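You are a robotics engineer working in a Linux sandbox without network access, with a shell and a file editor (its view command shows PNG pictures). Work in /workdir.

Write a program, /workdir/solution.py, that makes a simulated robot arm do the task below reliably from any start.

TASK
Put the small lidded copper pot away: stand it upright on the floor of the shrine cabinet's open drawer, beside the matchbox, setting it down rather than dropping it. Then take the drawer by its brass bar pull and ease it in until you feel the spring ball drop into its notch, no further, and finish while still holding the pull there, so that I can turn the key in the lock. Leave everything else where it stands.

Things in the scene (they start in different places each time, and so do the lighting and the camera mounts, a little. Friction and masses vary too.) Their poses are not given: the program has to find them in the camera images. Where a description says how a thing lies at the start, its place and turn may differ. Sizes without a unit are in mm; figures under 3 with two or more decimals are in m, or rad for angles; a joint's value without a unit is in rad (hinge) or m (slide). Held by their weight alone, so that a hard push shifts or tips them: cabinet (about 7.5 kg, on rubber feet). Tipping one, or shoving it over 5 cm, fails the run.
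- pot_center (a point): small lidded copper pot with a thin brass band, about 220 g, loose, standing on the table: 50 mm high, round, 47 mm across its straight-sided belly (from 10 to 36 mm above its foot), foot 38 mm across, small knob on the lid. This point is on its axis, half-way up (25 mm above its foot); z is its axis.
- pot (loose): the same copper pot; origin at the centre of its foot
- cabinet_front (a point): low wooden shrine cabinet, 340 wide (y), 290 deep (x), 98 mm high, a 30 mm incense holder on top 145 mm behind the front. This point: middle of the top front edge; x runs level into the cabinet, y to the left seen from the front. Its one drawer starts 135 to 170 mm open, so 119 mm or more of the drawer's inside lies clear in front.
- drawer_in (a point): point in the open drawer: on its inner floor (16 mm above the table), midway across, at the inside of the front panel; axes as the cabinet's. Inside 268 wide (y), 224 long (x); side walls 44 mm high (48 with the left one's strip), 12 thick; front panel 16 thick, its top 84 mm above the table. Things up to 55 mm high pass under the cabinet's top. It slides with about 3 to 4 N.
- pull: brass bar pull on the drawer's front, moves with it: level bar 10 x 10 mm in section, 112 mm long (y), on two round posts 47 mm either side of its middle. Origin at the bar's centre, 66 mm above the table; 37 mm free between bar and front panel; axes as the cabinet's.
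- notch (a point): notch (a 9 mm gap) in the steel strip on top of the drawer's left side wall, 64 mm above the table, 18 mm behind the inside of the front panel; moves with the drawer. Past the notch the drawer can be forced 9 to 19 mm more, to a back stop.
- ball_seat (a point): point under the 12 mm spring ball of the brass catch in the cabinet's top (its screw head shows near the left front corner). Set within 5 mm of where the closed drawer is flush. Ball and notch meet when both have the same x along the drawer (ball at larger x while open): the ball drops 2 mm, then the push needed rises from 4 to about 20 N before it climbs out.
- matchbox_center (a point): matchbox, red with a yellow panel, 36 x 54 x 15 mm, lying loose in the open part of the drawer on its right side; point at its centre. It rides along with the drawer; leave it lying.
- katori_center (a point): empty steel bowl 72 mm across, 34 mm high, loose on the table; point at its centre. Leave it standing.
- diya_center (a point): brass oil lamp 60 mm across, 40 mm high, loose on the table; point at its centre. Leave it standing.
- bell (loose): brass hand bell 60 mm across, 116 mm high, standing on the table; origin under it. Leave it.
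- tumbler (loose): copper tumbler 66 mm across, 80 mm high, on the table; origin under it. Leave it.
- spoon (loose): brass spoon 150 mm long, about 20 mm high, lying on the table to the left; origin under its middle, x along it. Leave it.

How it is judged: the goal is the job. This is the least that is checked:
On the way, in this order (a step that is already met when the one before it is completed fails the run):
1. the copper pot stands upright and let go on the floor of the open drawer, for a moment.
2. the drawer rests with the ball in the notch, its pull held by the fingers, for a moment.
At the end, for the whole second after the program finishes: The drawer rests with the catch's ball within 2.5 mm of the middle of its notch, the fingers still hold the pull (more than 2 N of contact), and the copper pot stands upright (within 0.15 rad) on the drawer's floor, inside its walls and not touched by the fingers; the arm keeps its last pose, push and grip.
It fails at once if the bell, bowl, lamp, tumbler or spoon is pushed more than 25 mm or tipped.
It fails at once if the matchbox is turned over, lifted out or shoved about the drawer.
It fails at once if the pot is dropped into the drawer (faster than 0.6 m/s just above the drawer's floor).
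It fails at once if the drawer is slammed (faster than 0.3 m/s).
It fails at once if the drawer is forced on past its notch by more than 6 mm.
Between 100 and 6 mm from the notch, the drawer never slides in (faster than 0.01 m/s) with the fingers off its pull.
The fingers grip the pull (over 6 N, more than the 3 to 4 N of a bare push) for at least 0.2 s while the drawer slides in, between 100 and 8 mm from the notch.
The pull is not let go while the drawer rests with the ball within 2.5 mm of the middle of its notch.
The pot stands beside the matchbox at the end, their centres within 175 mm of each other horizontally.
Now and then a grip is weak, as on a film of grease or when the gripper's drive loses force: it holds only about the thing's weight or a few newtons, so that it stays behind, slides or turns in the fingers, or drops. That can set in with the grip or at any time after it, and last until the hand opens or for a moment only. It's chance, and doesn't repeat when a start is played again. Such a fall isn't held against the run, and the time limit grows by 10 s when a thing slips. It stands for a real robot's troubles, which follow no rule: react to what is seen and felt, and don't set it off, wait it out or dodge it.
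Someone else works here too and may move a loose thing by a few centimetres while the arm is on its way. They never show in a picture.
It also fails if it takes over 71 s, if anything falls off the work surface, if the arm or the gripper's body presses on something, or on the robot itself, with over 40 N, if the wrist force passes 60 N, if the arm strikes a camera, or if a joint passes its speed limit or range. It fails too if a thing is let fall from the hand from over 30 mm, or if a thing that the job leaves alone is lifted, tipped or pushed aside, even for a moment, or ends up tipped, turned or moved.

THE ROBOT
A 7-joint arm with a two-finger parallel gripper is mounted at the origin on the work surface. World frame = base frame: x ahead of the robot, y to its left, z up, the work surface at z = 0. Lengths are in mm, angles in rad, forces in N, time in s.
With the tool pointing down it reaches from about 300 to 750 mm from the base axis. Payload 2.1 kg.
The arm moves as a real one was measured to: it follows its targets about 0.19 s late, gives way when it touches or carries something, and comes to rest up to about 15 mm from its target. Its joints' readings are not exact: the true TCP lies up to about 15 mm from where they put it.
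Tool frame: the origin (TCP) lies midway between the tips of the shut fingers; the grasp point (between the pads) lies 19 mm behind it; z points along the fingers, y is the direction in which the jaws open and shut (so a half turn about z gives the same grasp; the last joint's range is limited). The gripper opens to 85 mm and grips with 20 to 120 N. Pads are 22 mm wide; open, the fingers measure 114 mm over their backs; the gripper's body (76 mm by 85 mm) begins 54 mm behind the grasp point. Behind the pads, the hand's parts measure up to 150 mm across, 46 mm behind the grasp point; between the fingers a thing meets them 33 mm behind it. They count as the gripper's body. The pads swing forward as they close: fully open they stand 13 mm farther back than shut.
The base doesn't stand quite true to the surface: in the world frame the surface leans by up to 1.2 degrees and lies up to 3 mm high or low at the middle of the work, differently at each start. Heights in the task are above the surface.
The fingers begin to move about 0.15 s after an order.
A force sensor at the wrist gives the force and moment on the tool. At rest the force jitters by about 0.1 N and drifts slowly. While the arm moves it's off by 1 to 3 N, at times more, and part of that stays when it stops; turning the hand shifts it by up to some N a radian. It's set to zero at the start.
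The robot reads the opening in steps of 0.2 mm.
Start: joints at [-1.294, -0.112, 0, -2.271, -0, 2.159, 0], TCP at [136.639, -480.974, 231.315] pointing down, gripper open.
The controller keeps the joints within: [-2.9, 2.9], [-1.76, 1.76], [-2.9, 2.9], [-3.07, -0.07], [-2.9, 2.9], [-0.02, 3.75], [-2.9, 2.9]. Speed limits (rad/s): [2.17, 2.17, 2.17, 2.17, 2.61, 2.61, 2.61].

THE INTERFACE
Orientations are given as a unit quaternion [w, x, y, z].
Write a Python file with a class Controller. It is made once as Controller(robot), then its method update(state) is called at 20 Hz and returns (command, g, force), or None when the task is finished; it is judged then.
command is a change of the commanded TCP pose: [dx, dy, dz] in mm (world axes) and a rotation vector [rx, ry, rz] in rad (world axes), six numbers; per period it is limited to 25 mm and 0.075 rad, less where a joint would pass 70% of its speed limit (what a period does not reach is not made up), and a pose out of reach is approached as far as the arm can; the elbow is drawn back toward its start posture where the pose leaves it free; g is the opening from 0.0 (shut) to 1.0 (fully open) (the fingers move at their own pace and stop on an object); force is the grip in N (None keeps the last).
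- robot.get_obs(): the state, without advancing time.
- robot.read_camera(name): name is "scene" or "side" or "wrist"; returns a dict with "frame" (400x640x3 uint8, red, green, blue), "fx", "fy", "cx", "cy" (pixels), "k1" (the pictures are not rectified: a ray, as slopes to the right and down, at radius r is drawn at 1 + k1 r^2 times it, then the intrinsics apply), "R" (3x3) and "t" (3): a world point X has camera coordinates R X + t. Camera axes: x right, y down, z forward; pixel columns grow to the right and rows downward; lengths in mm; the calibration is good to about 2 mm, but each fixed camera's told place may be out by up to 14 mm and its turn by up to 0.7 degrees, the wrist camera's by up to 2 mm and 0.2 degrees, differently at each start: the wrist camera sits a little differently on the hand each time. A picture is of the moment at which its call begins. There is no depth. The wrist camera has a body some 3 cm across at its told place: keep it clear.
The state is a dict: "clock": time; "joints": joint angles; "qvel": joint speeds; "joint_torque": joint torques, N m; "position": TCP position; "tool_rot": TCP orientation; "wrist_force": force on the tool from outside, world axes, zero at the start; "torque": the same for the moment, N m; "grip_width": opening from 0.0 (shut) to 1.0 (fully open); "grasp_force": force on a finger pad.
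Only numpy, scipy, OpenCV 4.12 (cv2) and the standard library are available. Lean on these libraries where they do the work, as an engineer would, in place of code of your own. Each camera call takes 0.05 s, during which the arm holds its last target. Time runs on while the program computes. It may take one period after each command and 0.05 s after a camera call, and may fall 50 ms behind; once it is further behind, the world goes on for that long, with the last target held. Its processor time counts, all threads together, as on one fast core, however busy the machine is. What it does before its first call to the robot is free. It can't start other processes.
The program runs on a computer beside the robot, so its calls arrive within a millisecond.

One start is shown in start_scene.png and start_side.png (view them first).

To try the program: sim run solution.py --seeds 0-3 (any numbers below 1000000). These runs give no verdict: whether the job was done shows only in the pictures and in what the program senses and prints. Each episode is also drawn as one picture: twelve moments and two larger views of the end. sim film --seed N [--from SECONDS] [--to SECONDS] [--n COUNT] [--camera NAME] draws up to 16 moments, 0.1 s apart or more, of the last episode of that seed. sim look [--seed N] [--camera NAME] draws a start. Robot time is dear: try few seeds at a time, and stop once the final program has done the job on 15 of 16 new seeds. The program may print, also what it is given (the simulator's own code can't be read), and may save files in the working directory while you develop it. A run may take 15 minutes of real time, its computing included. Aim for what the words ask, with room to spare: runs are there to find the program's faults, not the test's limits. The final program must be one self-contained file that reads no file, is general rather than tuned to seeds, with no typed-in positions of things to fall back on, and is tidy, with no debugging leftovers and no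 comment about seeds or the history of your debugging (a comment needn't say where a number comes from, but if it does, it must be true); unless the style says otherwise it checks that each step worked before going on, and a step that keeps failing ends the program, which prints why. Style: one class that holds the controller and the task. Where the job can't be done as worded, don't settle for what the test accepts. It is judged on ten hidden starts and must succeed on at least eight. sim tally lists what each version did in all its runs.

View /workdir/start_scene.png

View /workdir/start_side.png

```bash
cd /workdir; ls -la; sim --help; nproc; python3 -c "import cv2, scipy; print(cv2.__version__, scipy.__version__)"
```

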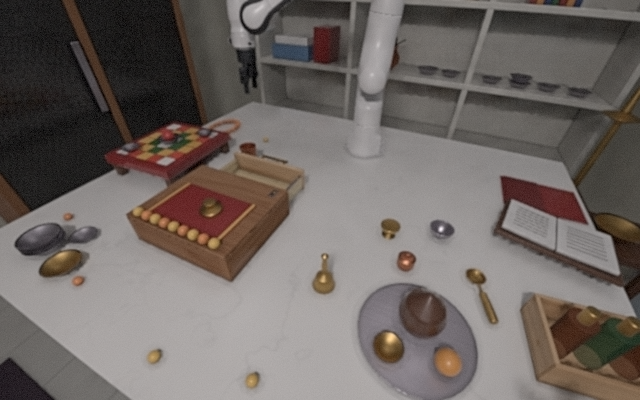

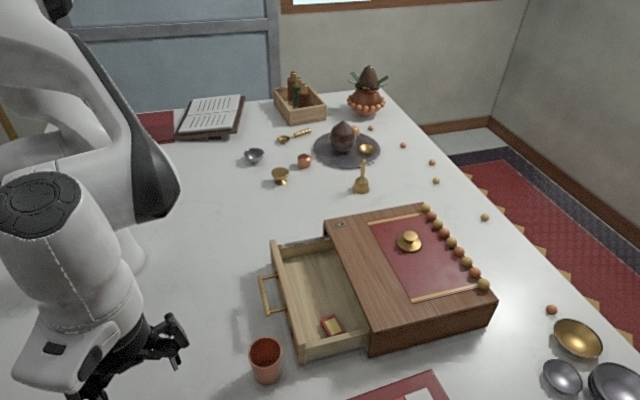

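```text
total 732
drwxr-xr-x  3 agent agent   4096 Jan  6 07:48 .
drwxr-xr-x 23 root  root    4096 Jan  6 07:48 ..
drwxr-xr-x  2 agent agent   4096 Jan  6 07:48 pics
-rw-r--r--  1 agent agent 373202 Jan  1  1970 start_scene.png
-rw-r--r--  1 agent agent 356859 Jan  1  1970 start_side.png
usage: sim [-h] {run,look,film,tally} ...

positional arguments:
  {run,look,film,tally}

options:
  -h, --help            show this help message and exit
4
4.12.0 1.16.1
```

```bash
cd /workdir; sim run --help; sim look --help; sim film --help; sim tally; ls pics; for s in 0 1 2 3 4 5; do sim look --seed $s; done; ls pics
```

```text
usage: sim run [-h] [--seeds SEEDS] [--film] program

positional arguments:
  program

options:
  -h, --help     show this help message and exit
  --seeds SEEDS
  --film
usage: sim look [-h] [--seed SEED] [--camera CAMERA]

options:
  -h, --help       show this help message and exit
  --seed SEED
  --camera CAMERA
usage: sim film [-h] [--seed SEED] [--from START] [--to STOP] [--n N]
                [--camera CAMERA]

options:
  -h, --help       show this help message and exit
  --seed SEED
  --from START
  --to STOP
  --n N
  --camera CAMERA
no runs yet
picture: /workdir/pics/look_1.png
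picture: /workdir/pics/look_2.png
picture: /workdir/pics/look_3.png
picture: /workdir/pics/look_4.png
picture: /workdir/pics/look_5.png
picture: /workdir/pics/look_6.png
look_1.png
look_2.png
look_3.png
look_4.png
look_5.png
look_6.png
```

```bash
cd /workdir; python3 -c "
import cv2,numpy as np
ims=[cv2.imread(f'pics/look_{i}.png') for i in range(1,7)]
print([i.shape for i in ims])
"
```

View /workdir/pics/look_2.png

```text
[(400, 640, 3), (400, 640, 3), (400, 640, 3), (400, 640, 3), (400, 640, 3), (400, 640, 3)]
```

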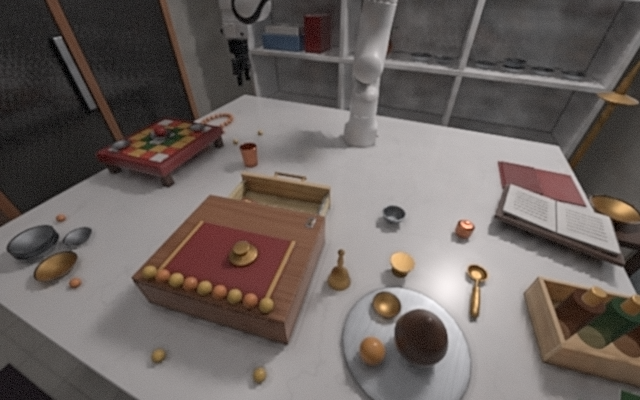

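```bash
cd /workdir; rm pics/*; for s in 0 1 2 3 4 5 6 7 8 9 10 11; do sim look --seed $s --camera side; done >/dev/null; ls pics; python3 -c "
import cv2,numpy as np,glob,re
fs=sorted(glob.glob('pics/look_*.png'),key=lambda s:int(re.findall(r'\d+',s)[0]))
ims=[cv2.imread(f) for f in fs]
cv2.imwrite('m.png',np.vstack([np.hstack(ims[i:i+3]) for i in range(0,12,3)]))
"
mkdir -p dev; cat > dev/probe.py <<'E'
import numpy as np, pickle
class Controller:
    def __init__(s, robot): s.r=robot
    def update(s, st):
        np.set_printoptions(precision=3,suppress=True)
        print(st)
        for n in ('scene','side','wrist'):
            c=s.r.read_camera(n)
            print(n,{k:v for k,v in c.items() if k!='frame'}, -np.array(c['R']).T@np.array(c['t']))
            pickle.dump(c,open(f'/workdir/dev/p_{n}.pkl','wb'))
        return None
E
sim run dev/probe.py --seeds 0
```

View /workdir/m.png

```text
look_10.png
look_11.png
look_12.png
look_13.png
look_14.png
look_15.png
look_16.png
look_17.png
look_18.png
look_7.png
look_8.png
look_9.png
seed 0: ran (1.45 s)
  peaks (forces smoothed over 0.04 s; joint_speed as a share of its limit): {'wrist_N': 0.07, 'joint_speed': 0.0}
  printed:
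    {'clock': 0.0, 'joints': array([-1.294, -0.111,  0.   , -2.271,  0.   ,  2.159,  0.   ]), 'qvel': array([-0.002, -0.001, -0.001,  0.   ,  0.002,  0.003,  0.001]), 'joint_torque': array([ -0.079, -26.047,  -0.202,  22.531,   0.584,   2.466,   0.065]), 'position': array([ 136.645, -480.981,  231.071]), 'tool_rot': array([-0.   ,  0.798, -0.603, -0.   ]), 'wrist_force': array([0., 0., 0.]), 'torque': array([-0.002, -0.001, -0.003]), 'grasp_force': 0.0, 'grip_width': 0.9996955503512881}
    scene {'fx': 270.16003342497123, 'fy': 270.16003342497123, 'cx': 322.28246196562594, 'cy': 201.7103890271646, 'k1': -0.027313734889646245, 'R': array([[-0.428,  0.904,  0.024],
           [ 0.591,  0.3  , -0.749],
           [-0.684, -0.306, -0.662]]), 't': array([ 199.626, -269.948, 1240.131])} [1093.114  280.25   614.172]
    side {'fx': 398.0494399778452, 'fy': 398.0494399778452, 'cx': 316.984234879313, 'cy': 194.9737115303115, 'k1': 0.0314033269668569, 'R': array([[ 0.951, -0.308, -0.004],
           [-0.192, -0.582, -0.79 ],
           [ 0.241,  0.752, -0.613]]), 't': array([-526.179,  187.231, 1036.495])} [ 286.134 -833.078  781.249]
    wrist {'fx': 437.56306926255917, 'fy': 437.56306926255917, 'cx': 320.10695290838356, 'cy': 201.54973561163933, 'k1': -0.010980632363670762, 'R': array([[ 0.962,  0.273,  0.001],
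           [ 0.262, -0.925,  0.276],
           [ 0.076, -0.265, -0.961]]), 't': array([   1.574, -515.345,  241.668])} [ 115.151 -413.02   374.354]
1 run
```

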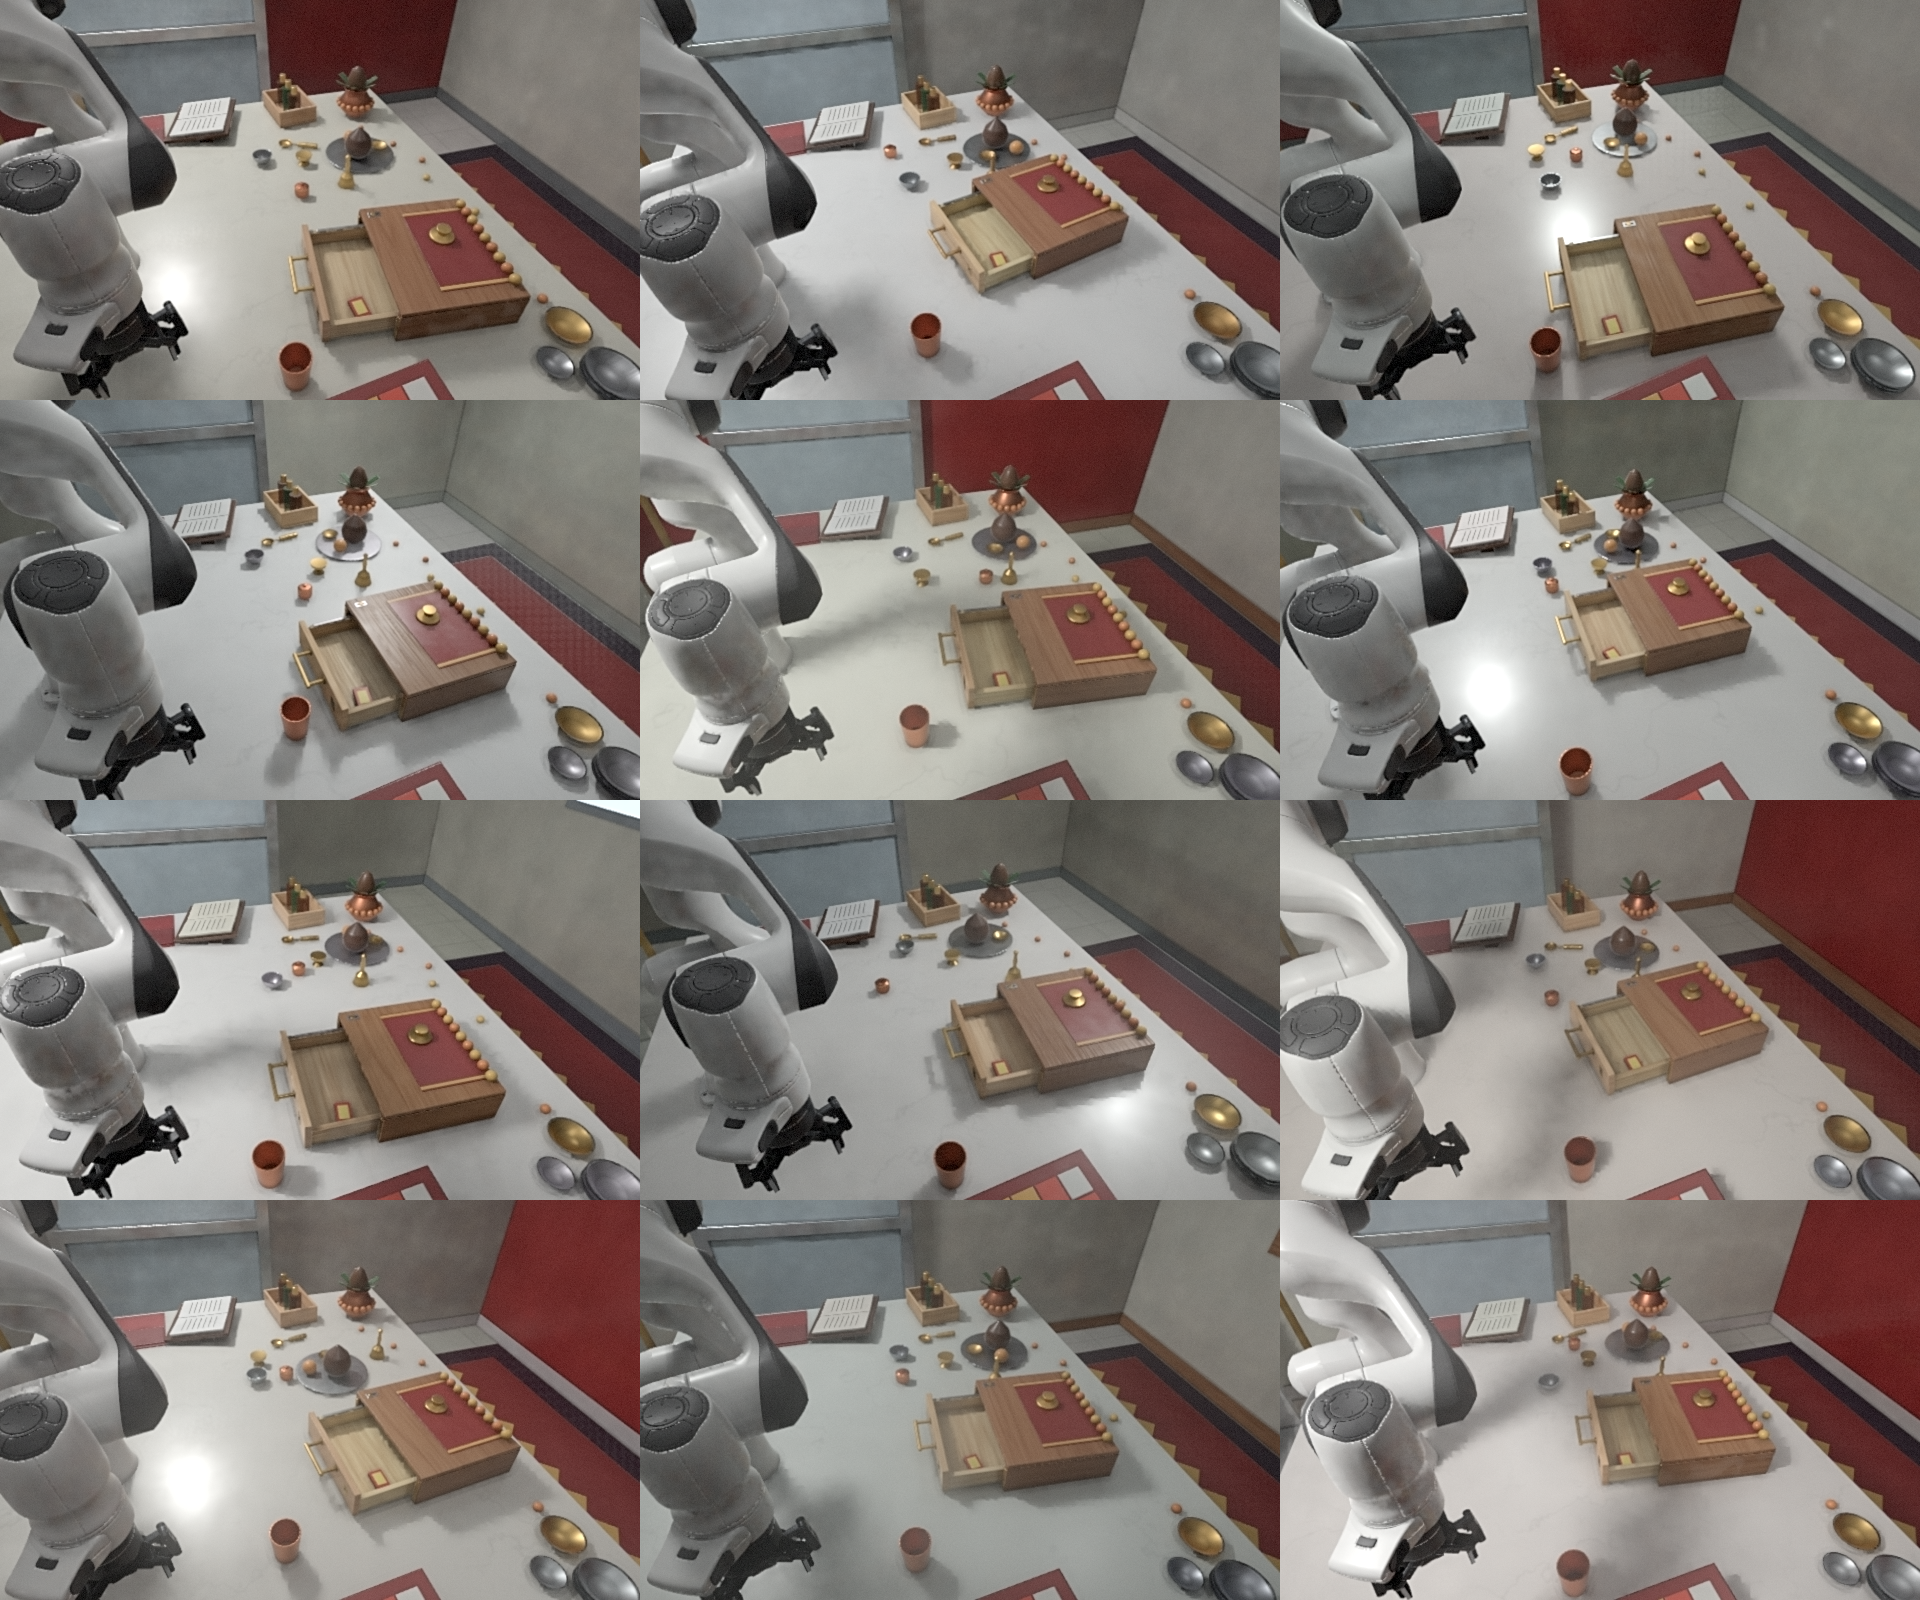

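```bash
cd /workdir; mkdir -p dev/d; cat > dev/survey.py <<'E'
import numpy as np, pickle, time
from scipy.spatial.transform import Rotation as Rot
def down(yaw): return Rot.from_euler('z',yaw)*Rot.from_euler('x',np.pi)
class Controller:
    def __init__(s, robot): s.r=robot; s.g=None; s.log=[]; s.pics=[]
    def update(s, st):
        s.st=st; s.p=np.array(st['position']); s.R=Rot.from_quat(np.roll(st['tool_rot'],-1))
        if s.g is None: s.cp=s.p.copy(); s.cR=s.R; s.g=s.run(); s.open=1.0
        s.log.append(dict(st,cp=s.cp.copy(),cq=s.cR.as_quat()))
        return next(s.g,None)
    def step(s,p,R):
        c=np.r_[p-s.cp,(R*s.cR.inv()).as_rotvec()]; s.cp=p.copy(); s.cR=R
        return c,s.open,40
    def move(s,p,R,T,w=14):
        p0,R0=s.cp.copy(),s.cR; p=np.array(p,float); rv=(R*R0.inv()).as_rotvec(); n=int(T*20)
        for i in range(1,n+1):
            u=i/n; u=u*u*(3-2*u)
            yield s.step(p0+(p-p0)*u,Rot.from_rotvec(rv*u)*R0)
        for i in range(w): yield s.step(p,R)
    def pic(s,n):
        c=s.r.read_camera(n); c['name']=n; c['st']=s.st; s.pics.append(c)
        print(n,round(s.st['clock'],2),(s.p-s.cp).round(1),(s.R*s.cR.inv()).as_rotvec().round(3),np.round(s.st['wrist_force'],1))
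    def run(s):
        s.pic('scene'); s.pic('side')
        yield from s.move([480,-120,340],down(0),2.0); s.pic('wrist')
        yield from s.move([500,270,340],down(0),1.6); s.pic('wrist'); s.pic('scene'); s.pic('side')
        pickle.dump((s.log,s.pics),open(f'/workdir/dev/d/sv_{s.pics[0]["fx"]:.3f}.pkl','wb'))
        print(f'{s.pics[0]["fx"]:.3f}')
E
sim run dev/survey.py --seeds 0-1
```

```text
seed 0: ran (6.6 s)
  peaks (forces smoothed over 0.04 s; joint_speed as a share of its limit): {'wrist_N': 1.25, 'joint_speed': 0.28}
  printed:
    scene 0.0 [0. 0. 0.] [0. 0. 0.] [0. 0. 0.]
    side 0.0 [0. 0. 0.] [0. 0. 0.] [0. 0. 0.]
    wrist 2.8 [-0.4  2.4 -4.1] [ 0.005 -0.015 -0.018] [-4.5 -2.2 -0.2]
    wrist 5.15 [-2.  -0.4 -3.8] [ 0.015 -0.004  0.007] [-5.  -2.3 -0.1]
    scene 5.15 [-2.  -0.4 -3.8] [ 0.015 -0.004  0.007] [-5.  -2.3 -0.1]
    side 5.15 [-2.  -0.4 -3.8] [ 0.015 -0.004  0.007] [-5.  -2.3 -0.1]
    270.160
seed 1: ran (6.6 s)
  peaks (forces smoothed over 0.04 s; joint_speed as a share of its limit): {'wrist_N': 1.28, 'joint_speed': 0.28}
  printed:
    scene 0.0 [0. 0. 0.] [0. 0. 0.] [0. 0. 0.]
    side 0.0 [0. 0. 0.] [0. 0. 0.] [0. 0. 0.]
    wrist 2.8 [-0.4  2.4 -4.1] [ 0.005 -0.015 -0.018] [0.9 3.4 0.1]
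    wrist 5.15 [-1.9 -0.4 -3.8] [ 0.015 -0.004  0.007] [1.  3.4 0.3]
    scene 5.15 [-1.9 -0.4 -3.8] [ 0.015 -0.004  0.007] [1.  3.4 0.3]
    side 5.15 [-1.9 -0.4 -3.8] [ 0.015 -0.004  0.007] [1.  3.4 0.3]
    270.160
seed 0 drawn, picture: /workdir/pics/film_3_0.png
seed 1 drawn, picture: /workdir/pics/film_3_1.png
2 run
```

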